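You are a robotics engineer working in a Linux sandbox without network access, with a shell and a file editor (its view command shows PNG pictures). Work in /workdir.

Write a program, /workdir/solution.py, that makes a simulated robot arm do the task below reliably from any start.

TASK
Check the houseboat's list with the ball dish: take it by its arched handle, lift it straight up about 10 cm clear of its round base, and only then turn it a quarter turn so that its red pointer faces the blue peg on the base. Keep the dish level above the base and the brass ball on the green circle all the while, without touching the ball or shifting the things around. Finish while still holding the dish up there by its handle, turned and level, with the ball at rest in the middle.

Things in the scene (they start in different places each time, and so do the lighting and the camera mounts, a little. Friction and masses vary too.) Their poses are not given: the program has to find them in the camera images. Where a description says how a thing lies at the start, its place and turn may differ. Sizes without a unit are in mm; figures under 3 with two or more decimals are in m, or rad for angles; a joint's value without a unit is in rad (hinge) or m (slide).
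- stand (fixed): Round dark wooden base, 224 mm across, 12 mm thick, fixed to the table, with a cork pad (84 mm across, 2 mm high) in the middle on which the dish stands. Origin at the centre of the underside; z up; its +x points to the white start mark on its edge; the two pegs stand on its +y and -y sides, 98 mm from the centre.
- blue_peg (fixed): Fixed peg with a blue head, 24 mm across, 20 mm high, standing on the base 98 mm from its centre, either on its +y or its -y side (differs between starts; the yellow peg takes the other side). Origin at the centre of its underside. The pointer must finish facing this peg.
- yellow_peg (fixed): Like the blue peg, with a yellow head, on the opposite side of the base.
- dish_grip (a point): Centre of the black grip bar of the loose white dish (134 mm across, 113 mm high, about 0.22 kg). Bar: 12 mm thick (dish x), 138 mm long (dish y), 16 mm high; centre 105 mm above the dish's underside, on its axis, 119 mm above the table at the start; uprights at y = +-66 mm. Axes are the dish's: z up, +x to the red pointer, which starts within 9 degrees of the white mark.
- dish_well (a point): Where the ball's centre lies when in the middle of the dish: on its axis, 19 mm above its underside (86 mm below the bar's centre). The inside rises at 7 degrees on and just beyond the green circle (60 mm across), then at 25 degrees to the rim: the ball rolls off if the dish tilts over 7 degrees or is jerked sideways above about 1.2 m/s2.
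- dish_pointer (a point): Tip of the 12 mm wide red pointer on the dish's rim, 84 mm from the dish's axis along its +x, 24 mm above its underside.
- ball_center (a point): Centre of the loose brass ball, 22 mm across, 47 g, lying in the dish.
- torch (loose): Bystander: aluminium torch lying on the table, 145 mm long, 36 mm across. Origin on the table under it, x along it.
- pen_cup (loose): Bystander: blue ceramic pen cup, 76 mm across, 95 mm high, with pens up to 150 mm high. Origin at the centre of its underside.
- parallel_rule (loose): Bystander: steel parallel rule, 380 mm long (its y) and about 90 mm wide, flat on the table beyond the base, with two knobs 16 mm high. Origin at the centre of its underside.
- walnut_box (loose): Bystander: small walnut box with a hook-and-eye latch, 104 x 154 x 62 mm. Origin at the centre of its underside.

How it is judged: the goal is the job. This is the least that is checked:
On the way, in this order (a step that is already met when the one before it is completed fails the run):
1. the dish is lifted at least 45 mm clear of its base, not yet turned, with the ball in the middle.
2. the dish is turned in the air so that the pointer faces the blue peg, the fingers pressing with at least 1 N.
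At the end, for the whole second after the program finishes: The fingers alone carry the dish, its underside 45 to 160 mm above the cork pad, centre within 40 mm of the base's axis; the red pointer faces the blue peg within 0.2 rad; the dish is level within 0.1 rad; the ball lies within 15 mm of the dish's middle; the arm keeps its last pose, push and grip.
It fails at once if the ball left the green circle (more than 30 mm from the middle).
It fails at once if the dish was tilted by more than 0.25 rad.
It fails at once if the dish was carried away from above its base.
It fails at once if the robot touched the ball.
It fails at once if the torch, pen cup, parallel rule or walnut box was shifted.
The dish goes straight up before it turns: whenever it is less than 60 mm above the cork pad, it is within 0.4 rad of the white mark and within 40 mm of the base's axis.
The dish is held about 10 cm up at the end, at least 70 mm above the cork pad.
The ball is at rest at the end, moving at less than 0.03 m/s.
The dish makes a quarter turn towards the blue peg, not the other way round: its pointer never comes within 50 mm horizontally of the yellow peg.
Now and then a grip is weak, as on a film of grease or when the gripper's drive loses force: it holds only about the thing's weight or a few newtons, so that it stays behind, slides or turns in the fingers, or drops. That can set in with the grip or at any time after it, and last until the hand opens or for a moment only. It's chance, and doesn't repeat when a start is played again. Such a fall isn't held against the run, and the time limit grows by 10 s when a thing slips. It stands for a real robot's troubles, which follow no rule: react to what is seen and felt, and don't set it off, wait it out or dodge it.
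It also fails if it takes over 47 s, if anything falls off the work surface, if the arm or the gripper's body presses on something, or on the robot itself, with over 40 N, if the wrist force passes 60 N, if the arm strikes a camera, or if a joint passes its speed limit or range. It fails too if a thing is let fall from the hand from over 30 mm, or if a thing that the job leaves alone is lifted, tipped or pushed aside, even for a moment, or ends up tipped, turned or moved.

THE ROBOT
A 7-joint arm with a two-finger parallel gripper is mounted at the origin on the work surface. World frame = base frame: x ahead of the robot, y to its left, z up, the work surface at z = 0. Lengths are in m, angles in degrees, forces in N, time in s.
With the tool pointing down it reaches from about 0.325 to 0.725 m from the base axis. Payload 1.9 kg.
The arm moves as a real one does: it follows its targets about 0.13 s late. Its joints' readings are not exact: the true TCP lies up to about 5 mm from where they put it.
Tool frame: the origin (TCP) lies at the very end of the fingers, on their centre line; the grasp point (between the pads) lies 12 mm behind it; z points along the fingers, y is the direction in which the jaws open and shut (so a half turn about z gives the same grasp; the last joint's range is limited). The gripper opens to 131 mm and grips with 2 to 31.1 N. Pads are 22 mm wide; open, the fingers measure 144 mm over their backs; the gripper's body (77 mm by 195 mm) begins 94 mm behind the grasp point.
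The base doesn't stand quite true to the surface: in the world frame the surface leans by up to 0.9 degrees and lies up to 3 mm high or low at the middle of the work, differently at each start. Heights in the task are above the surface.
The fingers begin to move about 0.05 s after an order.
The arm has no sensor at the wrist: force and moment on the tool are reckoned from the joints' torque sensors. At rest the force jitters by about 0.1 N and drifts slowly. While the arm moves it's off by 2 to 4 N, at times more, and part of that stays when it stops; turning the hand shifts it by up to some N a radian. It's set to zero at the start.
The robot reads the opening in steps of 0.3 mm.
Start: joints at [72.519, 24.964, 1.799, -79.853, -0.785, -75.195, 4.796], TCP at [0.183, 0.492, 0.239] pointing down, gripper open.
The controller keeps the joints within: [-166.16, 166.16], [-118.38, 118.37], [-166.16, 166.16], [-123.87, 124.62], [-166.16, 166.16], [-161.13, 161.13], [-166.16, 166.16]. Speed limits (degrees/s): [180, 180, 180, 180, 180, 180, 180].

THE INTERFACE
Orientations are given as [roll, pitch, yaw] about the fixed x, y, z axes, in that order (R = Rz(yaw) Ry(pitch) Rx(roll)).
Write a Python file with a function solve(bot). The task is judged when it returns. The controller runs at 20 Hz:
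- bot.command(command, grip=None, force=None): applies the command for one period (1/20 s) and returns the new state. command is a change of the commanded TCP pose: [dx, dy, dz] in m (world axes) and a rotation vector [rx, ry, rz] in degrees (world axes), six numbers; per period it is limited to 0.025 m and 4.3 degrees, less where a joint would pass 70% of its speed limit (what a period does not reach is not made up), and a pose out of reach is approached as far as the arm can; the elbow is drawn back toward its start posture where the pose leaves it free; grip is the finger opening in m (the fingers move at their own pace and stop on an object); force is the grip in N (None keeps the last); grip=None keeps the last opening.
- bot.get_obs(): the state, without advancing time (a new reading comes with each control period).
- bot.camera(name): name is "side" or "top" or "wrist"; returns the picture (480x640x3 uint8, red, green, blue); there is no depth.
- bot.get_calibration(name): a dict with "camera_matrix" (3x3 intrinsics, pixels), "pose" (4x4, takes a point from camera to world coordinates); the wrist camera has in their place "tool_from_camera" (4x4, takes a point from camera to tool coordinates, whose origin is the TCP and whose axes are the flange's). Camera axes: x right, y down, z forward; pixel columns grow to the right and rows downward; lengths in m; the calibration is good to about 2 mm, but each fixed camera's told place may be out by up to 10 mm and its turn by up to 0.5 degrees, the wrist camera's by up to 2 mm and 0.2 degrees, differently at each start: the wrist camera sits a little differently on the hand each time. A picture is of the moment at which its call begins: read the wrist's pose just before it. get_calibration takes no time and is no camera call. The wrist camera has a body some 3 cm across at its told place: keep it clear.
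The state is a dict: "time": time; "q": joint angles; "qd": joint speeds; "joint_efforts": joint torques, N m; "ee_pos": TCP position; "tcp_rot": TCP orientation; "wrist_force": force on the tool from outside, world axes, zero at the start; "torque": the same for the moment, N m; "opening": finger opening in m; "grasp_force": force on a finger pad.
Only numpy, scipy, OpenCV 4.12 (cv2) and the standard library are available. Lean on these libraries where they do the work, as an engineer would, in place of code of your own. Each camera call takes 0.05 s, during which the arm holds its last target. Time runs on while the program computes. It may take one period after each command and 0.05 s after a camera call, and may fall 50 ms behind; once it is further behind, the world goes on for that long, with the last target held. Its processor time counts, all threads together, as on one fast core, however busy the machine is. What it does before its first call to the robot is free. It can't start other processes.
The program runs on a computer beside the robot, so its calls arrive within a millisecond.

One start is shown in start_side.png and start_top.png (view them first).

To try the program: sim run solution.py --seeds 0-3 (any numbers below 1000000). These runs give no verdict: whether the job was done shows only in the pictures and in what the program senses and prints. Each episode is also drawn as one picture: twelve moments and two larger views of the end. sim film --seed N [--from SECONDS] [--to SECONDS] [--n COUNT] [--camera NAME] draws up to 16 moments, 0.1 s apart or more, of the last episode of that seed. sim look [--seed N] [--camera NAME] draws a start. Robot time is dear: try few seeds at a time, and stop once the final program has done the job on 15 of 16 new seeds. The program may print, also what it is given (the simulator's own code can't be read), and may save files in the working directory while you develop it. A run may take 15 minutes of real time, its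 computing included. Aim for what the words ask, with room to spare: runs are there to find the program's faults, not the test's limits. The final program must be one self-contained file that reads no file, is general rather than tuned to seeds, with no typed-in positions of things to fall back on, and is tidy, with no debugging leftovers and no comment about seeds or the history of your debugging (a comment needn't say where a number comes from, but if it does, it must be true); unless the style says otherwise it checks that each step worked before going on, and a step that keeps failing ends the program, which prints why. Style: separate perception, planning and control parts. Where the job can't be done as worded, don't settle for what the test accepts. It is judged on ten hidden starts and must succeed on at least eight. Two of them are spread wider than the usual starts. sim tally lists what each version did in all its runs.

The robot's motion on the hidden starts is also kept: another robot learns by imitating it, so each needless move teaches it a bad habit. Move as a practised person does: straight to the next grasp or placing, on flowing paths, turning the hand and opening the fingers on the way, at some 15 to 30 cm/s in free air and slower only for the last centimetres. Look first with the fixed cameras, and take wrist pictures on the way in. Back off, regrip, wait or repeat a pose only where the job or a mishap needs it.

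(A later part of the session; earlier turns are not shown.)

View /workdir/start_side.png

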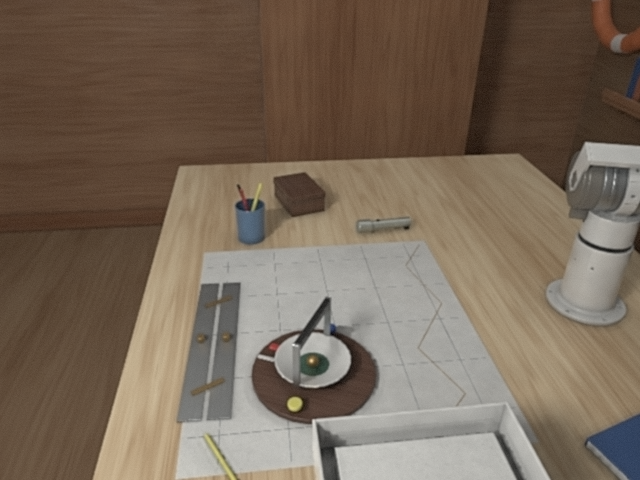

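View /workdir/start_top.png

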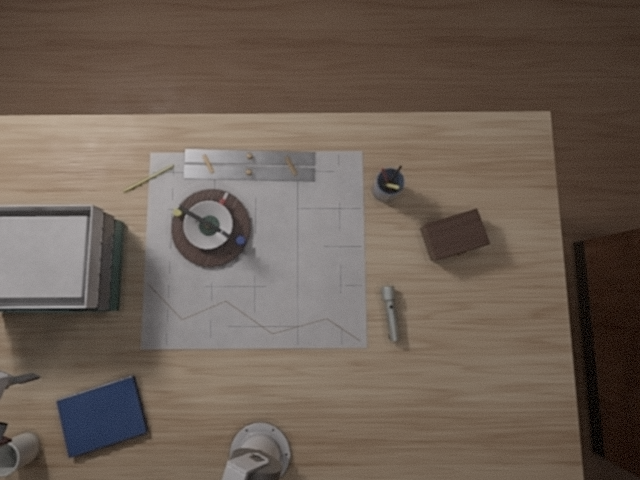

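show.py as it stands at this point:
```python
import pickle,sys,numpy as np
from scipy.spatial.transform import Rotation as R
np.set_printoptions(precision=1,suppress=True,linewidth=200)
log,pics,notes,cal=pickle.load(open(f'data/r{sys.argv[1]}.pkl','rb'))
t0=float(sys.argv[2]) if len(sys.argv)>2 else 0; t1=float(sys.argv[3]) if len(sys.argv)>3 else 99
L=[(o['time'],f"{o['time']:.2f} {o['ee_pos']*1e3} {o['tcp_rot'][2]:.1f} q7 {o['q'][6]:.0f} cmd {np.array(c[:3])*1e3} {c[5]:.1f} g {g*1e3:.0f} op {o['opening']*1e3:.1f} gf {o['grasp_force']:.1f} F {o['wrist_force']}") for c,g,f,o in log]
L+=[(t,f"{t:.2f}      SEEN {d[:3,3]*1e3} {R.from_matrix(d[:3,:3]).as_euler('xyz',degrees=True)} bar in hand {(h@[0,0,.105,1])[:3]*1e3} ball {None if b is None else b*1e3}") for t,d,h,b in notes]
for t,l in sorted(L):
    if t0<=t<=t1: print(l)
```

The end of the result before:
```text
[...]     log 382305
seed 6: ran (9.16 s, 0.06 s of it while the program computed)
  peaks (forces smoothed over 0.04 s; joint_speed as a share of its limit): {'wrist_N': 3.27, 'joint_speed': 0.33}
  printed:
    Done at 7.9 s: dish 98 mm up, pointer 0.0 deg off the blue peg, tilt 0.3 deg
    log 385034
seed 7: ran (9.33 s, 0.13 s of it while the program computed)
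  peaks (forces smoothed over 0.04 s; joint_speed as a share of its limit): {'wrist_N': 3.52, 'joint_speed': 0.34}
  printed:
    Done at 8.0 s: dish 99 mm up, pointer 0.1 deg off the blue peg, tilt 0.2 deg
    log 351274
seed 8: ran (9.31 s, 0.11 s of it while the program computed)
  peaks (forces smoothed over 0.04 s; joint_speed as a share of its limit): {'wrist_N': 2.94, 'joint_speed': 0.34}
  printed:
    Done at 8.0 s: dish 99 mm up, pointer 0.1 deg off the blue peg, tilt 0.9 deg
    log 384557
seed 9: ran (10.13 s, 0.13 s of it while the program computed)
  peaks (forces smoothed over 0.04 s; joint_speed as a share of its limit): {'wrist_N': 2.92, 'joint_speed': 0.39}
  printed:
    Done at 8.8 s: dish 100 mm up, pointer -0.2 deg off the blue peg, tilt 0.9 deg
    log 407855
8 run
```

```bash
cd /workdir; cat > inj.txt <<'E'

_cmd=Rec.command
def command(s,c,grip=None,force=None):
    st=s.__dict__.setdefault('st',dict(t=None,over=False))
    t=s.b.get_obs()['time']
    if st['t'] is None and grip==0.0: st['t']=t
    if st['t'] is not None and grip>0.03: st['over']=True
    on=st['t'] is not None and not st['over'] and t>=st['t']+AT
    if on and KIND=='weak': force=2.0
    if on and KIND=='drop' and t<st['t']+AT+DUR: grip=0.0135
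    o=_cmd(s,c,grip,force)
    if on and KIND=='drop' and t<st['t']+AT+DUR+.1: o=dict(o,grasp_force=20.)
    return o
Rec.command=command
E
mk(){ (cat solution.py wrap.txt; echo "KIND,AT,DUR='$1',$2,$3"; cat inj.txt) > inj.py; sim run inj.py --seeds $4-$4 | grep -v '^1 run'; }
declare -f mk > mk.sh
mk weak 0 0 10; mk weak 2.3 0 11; mk drop 0.2 9 12; mk drop 2.4 0.3 13
```

```text
seed 10: ran (11.59 s, 0.14 s of it while the program computed)
  peaks (forces smoothed over 0.04 s; joint_speed as a share of its limit): {'wrist_N': 3.14, 'joint_speed': 0.34}
  printed:
    4.8 s: the fingers do not press on the bar; taking a fresh grip
    Done at 10.3 s: dish 99 mm up, pointer 0.0 deg off the blue peg, tilt 0.7 deg
    log 387416
seed 10 drawn, picture: /workdir/pics/film_21_10.png
seed 11: ran (15.62 s, 0.12 s of it while the program computed)
  peaks (forces smoothed over 0.04 s; joint_speed as a share of its limit): {'wrist_N': 3.37, 'joint_speed': 0.33}
  printed:
    6.9 s: the fingers have lost their force; taking a fresh grip
    Done at 14.3 s: dish 100 mm up, pointer 0.1 deg off the blue peg, tilt 0.9 deg
    log 379994
seed 11 drawn, picture: /workdir/pics/film_22_11.png
seed 12: ran (12.85 s, 0.15 s of it while the program computed)
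  peaks (forces smoothed over 0.04 s; joint_speed as a share of its limit): {'wrist_N': 2.99, 'joint_speed': 0.34}
  printed:
    4.6 s: the bar has slid 29 mm in the fingers; taking a fresh grip
    Done at 11.6 s: dish 99 mm up, pointer 0.2 deg off the blue peg, tilt 0.5 deg
    log 372261
seed 12 drawn, picture: /workdir/pics/film_23_12.png
seed 13: ran (13.02 s, 0.12 s of it while the program computed)
  peaks (forces smoothed over 0.04 s; joint_speed as a share of its limit): {'wrist_N': 3.45, 'joint_speed': 0.33}
  printed:
    6.7 s: the bar has slid 46 mm in the fingers; taking a fresh grip
    Done at 11.7 s: dish 100 mm up, pointer -0.1 deg off the blue peg, tilt 0.4 deg
    log 413039
seed 13 drawn, picture: /workdir/pics/film_24_13.png
```

```bash
cd /workdir; python3 show.py 379994 6.5 11 | awk 'NR%2==0||/SEEN/'; echo; python3 show.py 372261 4 8 | awk 'NR%2==0||/SEEN/'; echo;  python3 show.py 413039 6.3 10| awk 'NR%2==0||/SEEN/'; sim film --seed 13 --from 6.3 --to 9.3 --n 16 --camera side; sim tally
```

```text
6.58 [605.9  -3.3 198.1] 6.5 q7 -4 cmd [0. 0. 0.] -2.8 g 0 op 11.8 gf 20.0 F [-0.8 -0.2 -2.8]
6.67      SEEN [605.7  -5.3 112.1] [ -0.1  -0.5 -86.1] bar in hand [  0.    1.1 -19. ] ball [6.2 1.3]
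6.78 [605.8  -3.2 198. ] -4.4 q7 6 cmd [0. 0. 0.] -2.7 g 0 op 12.1 gf 2.0 F [-1.5  0.7 -2.4]
6.88 [605.9  -3.1 198. ] -9.9 q7 11 cmd [0. 0. 0.] -2.7 g 0 op 12.1 gf 2.0 F [-0.6  1.4 -1.7]
6.97 [605.9  -3.1 197.9] -14.5 q7 16 cmd [ 0.   0.  -0.7] 0.2 g 0 op 12.1 gf 2.0 F [-1.7  1.2 -2.2]
7.08      SEEN [605.2  -3.8 111.8] [  -0.2   -0.  -105. ] bar in hand [ -0.    0.9 -19.1] ball [6.7 1.5]
7.17 [606.3  -2.8 194. ] -14.8 q7 16 cmd [ 0.   0.  -3.6] 2.1 g 0 op 12.1 gf 2.0 F [-2.9  1.3 -0.7]
7.28 [606.1  -2.7 187.4] -11.6 q7 13 cmd [ 0.   0.  -2.3] 2.7 g 0 op 12.1 gf 2.0 F [-1.5  0.6 -0.8]
7.38      SEEN [605.1  -3.7  97.8] [ -0.3  -0.1 -98.8] bar in hand [ -0.    0.9 -19.1] ball [6.7 1.4]
7.47 [605.2  -2.9 177.8] -1.8 q7 4 cmd [0. 0. 0.] 2.7 g 0 op 12.1 gf 2.0 F [ 0.   0.3 -1. ]
7.58 [605.6  -2.9 177.7] 3.7 q7 -1 cmd [ 0.  0. -0.] 2.8 g 0 op 12.1 gf 2.0 F [-1.  -1.4 -2.2]
7.67      SEEN [605.2  -4.2  91.9] [ -0.3  -0.1 -83. ] bar in hand [ -0.    0.9 -19.2] ball [6.7 1.4]
7.78 [605.7  -3.2 177.7] 14.6 q7 -10 cmd [0. 0. 0.] 2.7 g 0 op 12.1 gf 2.0 F [-0.6 -0.9 -1.1]
7.88 [605.6  -3.2 177.7] 20.1 q7 -15 cmd [ 0.   0.  -0.1] 2.1 g 0 op 12.1 gf 2.0 F [-1.4  1.2 -0.7]
7.97      SEEN [605.6  -4.4  91.7] [ -0.3  -0.1 -66.9] bar in hand [  0.    0.9 -19. ] ball [6.8 1.1]
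8.07 [606.   -3.5 175.7] 27.8 q7 -22 cmd [ 0.   0.  -5.4] 0.2 g 0 op 12.1 gf 2.0 F [-0.6 -0.2 -1. ]
8.18 [606.8  -3.5 169.2] 29.2 q7 -24 cmd [ 0.   0.  -8.2] 0.0 g 0 op 12.1 gf 2.0 F [ 0.7 -0.2  0.4]
8.28      SEEN [607.4  -4.5  76.9] [  0.   -0.2 -59.9] bar in hand [ -0.    0.9 -19.1] ball [6.9 0.8]
8.38 [605.2  -3.  137.2] 29.9 q7 -24 cmd [ 0.   0.  -7.2] 0.0 g 0 op 12.1 gf 2.0 F [-2.8  0.4 -0.6]
8.47 [606.1  -3.2 122.2] 29.9 q7 -24 cmd [ 0.   0.  -4.5] 0.0 g 0 op 12.1 gf 2.0 F [ 0.8  0.5 -2.2]
8.57      SEEN [604.5  -5.   29.1] [ -1.    0.  -59.8] bar in hand [  0.2   1.2 -19.1] ball [7.4 2.4]
8.68 [605.4  -3.1 103.5] 29.9 q7 -24 cmd [ 0.   0.  -1.1] 0.0 g 0 op 12.1 gf 2.0 F [-2.2 -0.1 -1.7]
8.78 [606.2  -3.1 100.9] 29.9 q7 -24 cmd [ 0.   0.  -0.4] 0.0 g 0 op 12.1 gf 2.0 F [-1.6 -0.5 -1.4]
8.88      SEEN [605.4  -4.9  13.9] [ -0.9   0.  -59.8] bar in hand [  0.2   1.2 -19.1] ball [7.4 2.5]
8.97 [606.   -3.1  98.8] 29.9 q7 -24 cmd [0. 0. 0.] 0.0 g 0 op 12.1 gf 2.0 F [-1.4 -0.9 -0.8]
9.07 [606.   -3.2  98.6] 29.9 q7 -24 cmd [0. 0. 0.] 0.0 g 60 op 11.8 gf 31.0 F [-1.2 -1.5 -0.7]
9.18 [606.8  -3.4  99.6] 29.9 q7 -24 cmd [0. 0. 0.] 0.0 g 60 op 24.9 gf 0.0 F [-0.4 -0.3  2.5]
9.32 [606.4  -3.3  99. ] 29.9 q7 -24 cmd [0. 0. 0.] 0.0 g 60 op 54.5 gf 0.0 F [-0.4  0.4  2.1]
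9.43      SEEN [605.7  -5.   11. ] [ -0.2  -0.9 -59.9] bar in hand [ -1.2  -0.5 -16.9] ball [5.9 0.9]
9.53      SEEN [605.7  -5.   11. ] [ -0.1  -0.9 -59.9] bar in hand [ -1.1  -0.2 -17.4] ball [ 5.6 -0.4]
9.62 [606.1  -3.   98.4] 29.9 q7 -24 cmd [ 0.1  0.3 -0.1] 0.0 g 60 op 60.0 gf 0.0 F [-1.4  0.4  1.3]
9.72 [605.9  -2.5  97.8] 30.0 q7 -24 cmd [-0.3 -0.2 -0.3] 0.0 g 60 op 60.0 gf 0.0 F [-1.4  1.3  3. ]
9.82      SEEN [605.7  -4.9  11. ] [ -0.1  -0.9 -59.8] bar in hand [ -1.3   0.6 -18.4] ball [ 5.8 -0. ]
9.93 [605.7  -2.4  96.9] 30.1 q7 -24 cmd [-0.1 -0.1 -0.2] 0.0 g 60 op 60.0 gf 0.0 F [-2.3 -0.1  2.7]
10.03 [604.9  -2.4  96. ] 30.2 q7 -24 cmd [0.1 0.1 0. ] 0.0 g 22 op 55.3 gf 0.0 F [-2.9  1.2  1.7]
10.12      SEEN [605.9  -5.   11.1] [ -0.   -0.9 -59.9] bar in hand [ -0.4   0.8 -20.1] ball [ 6.  -0.2]
10.22 [605.   -2.8  96. ] 30.2 q7 -24 cmd [ 0. -0.  0.] 0.0 g 22 op 23.8 gf 0.0 F [-0.8  0.2  3.3]
10.32 [605.  -3.  96.] 30.2 q7 -24 cmd [0. 0. 0.] 0.0 g 22 op 22.2 gf 0.0 F [-0.3  0.7  2.5]
10.43 [605.   -3.1  96. ] 30.2 q7 -24 cmd [0. 0. 0.] 0.0 g 18 op 20.8 gf 0.0 F [-0.3  1.4  1.7]
10.53 [605.   -3.2  96. ] 30.2 q7 -24 cmd [0. 0. 0.] 0.0 g 14 op 17.0 gf 0.0 F [-0.3  1.6  2.1]
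10.62 [605.   -3.1  96.1] 30.2 q7 -24 cmd [0. 0. 0.] 0.0 g 10 op 13.2 gf 0.3 F [-1.4  0.7  1.3]
10.72      SEEN [605.8  -5.1  11.5] [ -0.1  -0.7 -59.6] bar in hand [ -0.2   1.1 -20.4] ball [6.2 1.1]
10.82 [605.   -2.9  96.1] 30.2 q7 -24 cmd [0.  0.  0.3] 0.0 g 0 op 11.8 gf 20.0 F [-0.4 -0.4  0.4]
10.93 [605.   -3.1  96.1] 30.2 q7 -24 cmd [0.  0.  1.5] 0.0 g 0 op 11.8 gf 20.0 F [-0.6 -0.9  0.1]

4.05 [598.5 187.9 102. ] 52.1 q7 -31 cmd [0.  0.  0.3] 0.0 g 0 op 11.8 gf 20.0 F [-2.6  1.6 -1.7]
4.15 [598.2 188.2 102.2] 52.1 q7 -30 cmd [0.  0.  1.5] 0.0 g 14 op 12.9 gf 0.0 F [-2.9  1.2 -0.9]
4.25 [597.8 188.1 104.4] 52.1 q7 -30 cmd [0.  0.  5.3] 0.0 g 14 op 13.4 gf 0.0 F [-1.7  2.2 -0.7]
4.30      SEEN [599.7 186.7  16.2] [ -0.2  -0.9 -37.7] bar in hand [  0.4   0.8 -16.8] ball [5.7 1.1]
4.35 [598.  187.9 109.7] 52.1 q7 -30 cmd [0.  0.  7.4] 0.0 g 14 op 13.4 gf 0.0 F [-1.9  1.3 -0.2]
4.45 [597.8 188.  117.5] 52.1 q7 -30 cmd [0.  0.  6.7] 0.0 g 14 op 13.4 gf 0.0 F [-1.6  0.9 -1.1]
4.55 [598.3 188.1 130.3] 52.1 q7 -30 cmd [ 0.   0.  11.2] 0.0 g 14 op 13.4 gf 0.0 F [-2.2  0.4 -1.2]
4.60      SEEN [599.8 186.7  16. ] [ -0.2  -0.9 -37.7] bar in hand [0.1 0.3 9.4] ball [6.  0.4]
4.65 [599.2 188.2 145.7] 52.1 q7 -30 cmd [ 0.   0.  -0.1] 0.0 g 14 op 13.4 gf 0.0 F [-3.2  1.5  0. ]
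4.75 [599.7 188.2 151.7] 52.1 q7 -30 cmd [ 0.   0.  -2.4] 0.0 g 14 op 13.4 gf 0.0 F [-1.1  1.9 -0.2]
4.80      SEEN [599.8 186.7  16. ] [ -0.2  -0.9 -37.7] bar in hand [-1.  -0.8 30.7] ball [6.1 0.7]
4.85 [598.3 188.2 149.1] 52.1 q7 -30 cmd [ 0.   0.  -3.1] 0.0 g 14 op 13.4 gf 0.0 F [-2.8 -0.7 -0.2]
4.95 [598.5 188.2 147. ] 52.1 q7 -30 cmd [0.  0.  3.3] 0.0 g 14 op 13.4 gf 0.0 F [-2.   1.4  2. ]
5.05 [597.4 187.9 147.2] 52.1 q7 -30 cmd [0.  0.  2.1] 0.0 g 14 op 13.4 gf 0.0 F [-1.5  0.2  1.2]
5.10      SEEN [599.8 186.7  15.8] [ -0.2  -0.9 -37.7] bar in hand [ 1.   1.1 26.4] ball [6.  0.6]
5.15 [598.3 187.9 152.5] 52.1 q7 -30 cmd [ 0.   0.  -1.3] 0.0 g 14 op 13.4 gf 0.0 F [-1.8  3.3  0.1]
5.25 [598.7 188.  153.9] 52.1 q7 -30 cmd [ 0.   0.  -0.2] 0.0 g 14 op 13.4 gf 0.0 F [-2.4  0.6  0.3]
5.35 [598.3 188.1 153.2] 52.1 q7 -30 cmd [ 0.  0. -0.] 0.0 g 14 op 13.4 gf 0.0 F [-2.4  0.7 -1. ]
5.40      SEEN [599.8 186.7  15.9] [ -0.2  -0.9 -37.7] bar in hand [ 0.2  0.5 32.3] ball [6.2 0.5]
5.45 [598.5 188.1 153. ] 52.1 q7 -30 cmd [0.  0.  0.1] 0.0 g 14 op 13.4 gf 0.0 F [-2.3  0.2 -0.6]
5.55 [598.3 188.1 152.8] 52.1 q7 -30 cmd [0.  0.  0.5] 0.0 g 14 op 13.4 gf 0.0 F [-2.   0.1 -0. ]
5.65 [598.6 188.2 153.4] 52.1 q7 -30 cmd [0.  0.  0.3] 0.0 g 14 op 13.4 gf 0.0 F [-1.5  1.  -1.4]
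5.70      SEEN [599.9 186.7  16. ] [ -0.2  -0.9 -37.7] bar in hand [-0.1  0.3 32.5] ball [6.  0.4]
5.75 [598.3 188.  154.1] 52.1 q7 -30 cmd [0. 0. 0.] 0.0 g 14 op 13.4 gf 0.0 F [-1.9  1.5 -1.6]
5.85 [598.3 188.  154.4] 52.1 q7 -30 cmd [0. 0. 0.] 0.0 g 14 op 13.4 gf 0.0 F [-2.1  0.7 -1.1]
5.95 [598.4 188.1 154.5] 52.1 q7 -29 cmd [0. 0. 0.] 0.0 g 60 op 18.1 gf 0.0 F [-2.   1.1 -0.7]
6.10 [598.6 188.1 154.8] 52.1 q7 -29 cmd [0. 0. 0.] 0.0 g 60 op 47.4 gf 0.0 F [-0.4  1.6 -0. ]
6.20 [598.7 188.2 154.8] 52.1 q7 -29 cmd [0. 0. 0.] 0.0 g 60 op 58.4 gf 0.0 F [-1.1  1.2 -0.3]
6.25      SEEN [599.9 186.8  16.2] [ -0.1  -1.  -37.9] bar in hand [-0.2 -0.1 33.6] ball [6.1 0.4]
6.30 [598.5 188.1 154.7] 52.1 q7 -29 cmd [ 0.1  0.2 -0. ] -0.0 g 60 op 59.7 gf 0.0 F [-1.2  0.6 -0.7]
6.35      SEEN [599.9 186.8  16.1] [ -0.1  -1.  -37.9] bar in hand [-0.1  0.1 33.6] ball [6.  0.5]
6.40 [598.5 188.2 154.7] 52.1 q7 -29 cmd [ 0.5  0.6 -0.1] -0.0 g 60 op 60.0 gf 0.0 F [-0.4  0.4 -0.5]
6.50 [598.6 188.5 154.8] 52.1 q7 -29 cmd [ 0.2  0.2 -0.8] -0.0 g 60 op 60.0 gf 0.0 F [-1.6 -0.2 -1.1]
6.60 [599.1 189.2 154.2] 52.1 q7 -29 cmd [-0.5 -0.6 -3.3] 0.0 g 60 op 60.0 gf 0.0 F [-2.  -1.6 -0.1]
6.65      SEEN [599.9 186.8  16.1] [ -0.1  -1.  -37.9] bar in hand [-1.2  0.2 33.1] ball [6.2 0.7]
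6.70 [599.4 189.  151.1] 52.1 q7 -29 cmd [-0.4 -0.5 -4.8] 0.0 g 60 op 60.0 gf 0.0 F [-1.8  0.3  1.4]
6.80 [599.2 188.9 145.9] 52.1 q7 -29 cmd [-0.1 -0.  -4.3] -0.0 g 60 op 60.0 gf 0.0 F [0.1 0.7 1.3]
6.90 [598.4 188.7 137.3] 52.1 q7 -29 cmd [-0.   0.  -6.8] -0.0 g 60 op 60.0 gf 0.0 F [-1.5  1.8  1.7]
6.95      SEEN [599.8 186.8  16.1] [ -0.1  -1.  -37.8] bar in hand [-0.5  0.5 16.2] ball [6.1 0.6]
7.00 [598.  188.1 127.6] 52.1 q7 -29 cmd [ 0.  -0.  -6.6] 0.0 g 60 op 60.0 gf 0.0 F [-1.1  1.8  0.7]
7.10 [598.5 188.  119.9] 52.1 q7 -29 cmd [ 0.  -0.1 -3.3] 0.0 g 60 op 60.0 gf 0.0 F [-1.5  0.6  2.2]
7.20 [598.1 187.8 111.9] 52.1 q7 -29 cmd [ 0.  -0.1 -3. ] 0.0 g 22 op 55.3 gf 0.0 F [-2.1  1.   0.7]
7.25      SEEN [599.7 186.8  16.3] [ -0.1  -0.9 -37.8] bar in hand [ 0.4  0.2 -9.4] ball [5.9 0.3]
7.30 [598.  187.8 106.4] 52.1 q7 -29 cmd [ 0.  -0.  -1.8] 0.0 g 22 op 36.7 gf 0.0 F [-3.8  0.7  1.9]
7.40 [598.4 187.6 104. ] 52.1 q7 -29 cmd [ 0.   0.  -0.2] 0.0 g 22 op 23.8 gf 0.0 F [-1.5  0.3  1.3]
7.50 [598.5 187.3 102.9] 52.1 q7 -29 cmd [0. 0. 0.] 0.0 g 22 op 22.2 gf 0.0 F [-2.5 -0.   1.6]
7.60 [598.7 187.  102.8] 52.1 q7 -29 cmd [0. 0. 0.] 0.0 g 18 op 20.8 gf 0.0 F [-1.8  0.3  1.5]
7.70 [598.5 187.3 102.5] 52.1 q7 -29 cmd [0. 0. 0.] 0.0 g 14 op 17.0 gf 0.0 F [-2.  -0.3  0.8]
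7.80 [598.4 187.5 102.4] 52.1 q7 -29 cmd [0. 0. 0.] 0.0 g 10 op 13.2 gf 0.3 F [-2.5  0.3  1.8]
7.90      SEEN [599.6 186.6  16.1] [ -0.3  -0.7 -37.6] bar in hand [  0.5   0.3 -18.7] ball [6.  1.1]
8.00 [598.4 187.6 102.5] 52.1 q7 -29 cmd [0.  0.  0.3] 0.0 g 0 op 11.8 gf 20.0 F [-2.1  0.   2.8]

6.38 [626.6  98.  203.3] 94.6 q7 -78 cmd [0. 0. 0.] 4.1 g 0 op 11.8 gf 20.0 F [ 1.9 -1.1 -2.6]
6.42      SEEN [627.9  97.8 117.7] [-0.3  0.   4.9] bar in hand [  0.4   1.4 -19.4] ball [6.7 1.2]
6.47 [626.6  97.9 203.3] 100.0 q7 -83 cmd [0. 0. 0.] 4.1 g 0 op 11.8 gf 20.0 F [ 1.4 -0.7 -4. ]
6.58 [626.7  97.9 203.3] 105.4 q7 -88 cmd [0. 0. 0.] 2.8 g 14 op 11.8 gf 20.0 F [ 0.5  0.  -3.3]
6.67 [627.6  97.5 205. ] 111.0 q7 -94 cmd [0. 0. 0.] 4.1 g 14 op 13.4 gf 0.0 F [ 1.4 -0.6 -2.5]
6.72      SEEN [628.   98.3  73.3] [-0.6  0.2 21.2] bar in hand [ 1.7  0.8 26.7] ball [6.9 0.5]
6.78 [627.6  97.5 205. ] 116.4 q7 -99 cmd [0. 0. 0.] -0.0 g 14 op 13.4 gf 0.0 F [ 0.8 -1.2 -0.7]
6.88 [627.5  97.3 204.9] 118.3 q7 -100 cmd [0. 0. 0.] -1.1 g 0 op 13.4 gf 0.0 F [ 1.8 -2.1  0.7]
6.92      SEEN [627.3  98.3  18.1] [-0.3  0.6 23.9] bar in hand [ 1.6  1.1 81.8] ball [ 8.4 -1.3]
6.97 [627.2  97.5 204.8] 118.1 q7 -100 cmd [0.  0.  1.8] -2.3 g 0 op 3.0 gf 0.0 F [ 1.8 -1.9  0.9]
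7.08 [627.   97.7 205.2] 116.6 q7 -99 cmd [0. 0. 0.] 0.0 g 60 op 5.8 gf 0.0 F [ 4.2 -0.2 -0.1]
7.22 [626.9  98.2 205.3] 115.8 q7 -98 cmd [0. 0. 0.] 0.0 g 60 op 34.8 gf 0.0 F [ 2.6 -1.4 -0.6]
7.33 [626.7  98.2 204.9] 115.7 q7 -98 cmd [0. 0. 0.] 0.0 g 60 op 54.5 gf 0.0 F [ 2.8 -1.1  0.4]
7.38      SEEN [628.1  99.4  16.8] [-0.1  0.  24.2] bar in hand [ 0.6  1.8 83.1] ball None
7.42 [626.7  98.3 204.9] 115.6 q7 -98 cmd [ 0.2  0.1 -0.1] -0.1 g 60 op 59.5 gf 0.0 F [ 2.9 -1.2  0.4]
7.47      SEEN [628.1  99.5  16.9] [-0.  -0.  24.3] bar in hand [ 0.5  1.7 83. ] ball [7.7 1.5]
7.53 [626.8  98.4 204.8] 115.6 q7 -98 cmd [ 0.8  0.2 -0.9] -0.4 g 60 op 60.0 gf 0.0 F [ 3.  -1.   1.2]
7.62 [627.5  98.4 204.1] 115.2 q7 -98 cmd [ 0.4  0.2 -2.7] -0.3 g 60 op 60.0 gf 0.0 F [ 2.5 -1.5  1.4]
7.72 [629.   99.  200.5] 114.6 q7 -97 cmd [-0.4  0.1 -9.1] 0.0 g 60 op 60.0 gf 0.0 F [ 3.  -0.2  1.5]
7.78      SEEN [628.2  99.4  16.8] [-0.1 -0.1 24.3] bar in hand [ 1.  -0.8 78.7] ball [ 5.7 -1.7]
7.83 [628.7  99.4 191.1] 114.4 q7 -97 cmd [ -0.4   0.1 -12.1] 0.0 g 60 op 60.0 gf 0.0 F [-0.4 -0.6  0.5]
7.92 [628.9  99.6 178.4] 114.3 q7 -97 cmd [-0.2 -0.  -9.3] -0.0 g 60 op 60.0 gf 0.0 F [ 2.1 -1.1  1.7]
8.03 [627.9  99.7 160.1] 114.3 q7 -97 cmd [ -0.2  -0.  -13.2] -0.0 g 60 op 60.0 gf 0.0 F [ 2.1 -1.6  2.7]
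8.07      SEEN [628.   99.3  16.7] [-0.2 -0.  24.3] bar in hand [-0.1 -0.1 38.4] ball [ 6.3 -0.7]
8.12 [626.8  99.7 140.8] 114.2 q7 -97 cmd [  0.   -0.  -11.4] 0.0 g 60 op 60.0 gf 0.0 F [ 2.8 -0.4  0.9]
8.22 [627.3  99.6 126.7] 114.2 q7 -97 cmd [ 0.1 -0.  -4.6] 0.0 g 60 op 60.0 gf 0.0 F [ 2.9 -0.5  1. ]
8.32 [626.5  99.6 113.8] 114.2 q7 -97 cmd [ 0.1 -0.  -3. ] 0.0 g 22 op 55.3 gf 0.0 F [ 3.  -0.4  1.1]
8.38      SEEN [627.8  99.2  16.9] [-0.2  0.  24.4] bar in hand [-0.4  1.  -8.1] ball [ 6. -0.]
8.43 [626.9  99.5 107.3] 114.3 q7 -97 cmd [ 0.  -0.  -1.3] 0.0 g 22 op 36.7 gf 0.0 F [ 3.8 -1.3  0.8]
8.53 [627.6  99.4 105.3] 114.3 q7 -97 cmd [ 0.   0.  -0.1] 0.0 g 22 op 23.8 gf 0.0 F [ 2.1 -1.3  2. ]
8.62 [627.7  99.4 104.5] 114.3 q7 -97 cmd [0. 0. 0.] 0.0 g 22 op 22.2 gf 0.0 F [ 2.  -1.3  1.5]
8.72 [627.6  99.4 104.3] 114.3 q7 -97 cmd [0. 0. 0.] 0.0 g 18 op 20.8 gf 0.0 F [ 2.5 -2.1  1.9]
8.82 [627.3  99.4 104. ] 114.3 q7 -97 cmd [0. 0. 0.] 0.0 g 14 op 17.0 gf 0.0 F [ 1.9 -1.6  2.1]
8.93 [626.8  99.2 103.7] 114.3 q7 -97 cmd [0. 0. 0.] 0.0 g 10 op 13.2 gf 0.2 F [ 1.8 -1.   1.3]
9.03      SEEN [628.1  99.2  16.9] [-0.3  0.1 24.8] bar in hand [  0.1   1.4 -18.3] ball [6.6 1.1]
9.12 [627.   99.1 103.7] 114.3 q7 -98 cmd [0.  0.  0.3] 0.0 g 0 op 11.8 gf 20.0 F [ 2.6 -0.8  1.5]
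9.22 [627.2  99.3 103.7] 114.3 q7 -98 cmd [0.  0.  1.5] 0.0 g 0 op 11.8 gf 20.0 F [ 2.3 -0.9 -1.4]
9.32 [626.6  99.9 104.1] 114.3 q7 -98 cmd [0.  0.  5.3] 0.0 g 0 op 11.8 gf 20.0 F [ 2.3 -1.7 -4. ]
9.38      SEEN [627.7 100.1  17.3] [-0.2  0.2 24.8] bar in hand [  0.1   1.4 -18.2] ball [6.5 1.1]
9.43 [626.4  99.8 109.3] 114.4 q7 -98 cmd [0.  0.  7.4] 0.0 g 0 op 11.8 gf 20.0 F [ 1.4 -0.2 -3.1]
9.53 [627.   99.3 118.3] 114.3 q7 -98 cmd [0.  0.  6.7] 0.0 g 0 op 11.8 gf 20.0 F [ 2.8 -1.4 -3.4]
9.62 [627.3  98.9 131.4] 114.3 q7 -98 cmd [ 0.   0.  11.2] 0.0 g 0 op 11.8 gf 20.0 F [ 2.3 -1.3 -2.9]
9.68      SEEN [628.7  99.   44.5] [-0.3  0.  24.8] bar in hand [  0.1   1.4 -18.2] ball [6.2 1.2]
9.72 [628.   99.4 147. ] 114.3 q7 -98 cmd [ 0.   0.  11.2] 0.0 g 0 op 11.8 gf 20.0 F [ 3.2 -0.2 -3.1]
9.82 [627.3  99.9 160. ] 114.4 q7 -98 cmd [0.  0.  6.9] 0.0 g 0 op 11.8 gf 20.0 F [ 2.1  0.3 -3.1]
9.93 [627.7  99.7 175.1] 114.4 q7 -98 cmd [0.  0.  7.9] 0.0 g 0 op 11.8 gf 20.0 F [ 2.5 -0.8 -2.2]
9.97      SEEN [629.3  99.9  88.1] [-0.3 -0.1 24.8] bar in hand [  0.    1.4 -18. ] ball [6.2 1.1]
picture: /workdir/pics/part_0_13.png
version 1, probe.py: 1 runs, on seeds 0; peak wrist force 0 N, highest fall 0 mm, largest shift of a thing to be left alone 0 mm
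version 2, probe.py: 7 runs, on seeds 1-7; peak wrist force 0 N, highest fall 0 mm, largest shift of a thing to be left alone 0 mm
version 3, probe2.py: 2 runs, on seeds 0-1; peak wrist force 1 N, highest fall 0 mm, largest shift of a thing to be left alone 0 mm
version 4, dev.py: 2 runs, on seeds 0-1; peak wrist force 3 N, highest fall 0 mm, largest shift of a thing to be left alone 0 mm
version 5, dev.py: 8 runs, on seeds 2-9; peak wrist force 4 N, highest fall 0 mm, largest shift of a thing to be left alone 0 mm
version 6, inj.py: 1 runs, on seeds 10; peak wrist force 3 N, highest fall 0 mm, largest shift of a thing to be left alone 0 mm
version 7, inj.py: 1 runs, on seeds 11; peak wrist force 3 N, highest fall 2 mm, largest shift of a thing to be left alone 0 mm
version 8, inj.py: 1 runs, on seeds 12; peak wrist force 3 N, highest fall 0 mm, largest shift of a thing to be left alone 0 mm
version 9, inj.py: 1 runs, on seeds 13; peak wrist force 4 N, highest fall 85 mm, largest shift of a thing to be left alone 0 mm
The program as it stands hasn't run.
```

View /workdir/pics/part_0_13.png

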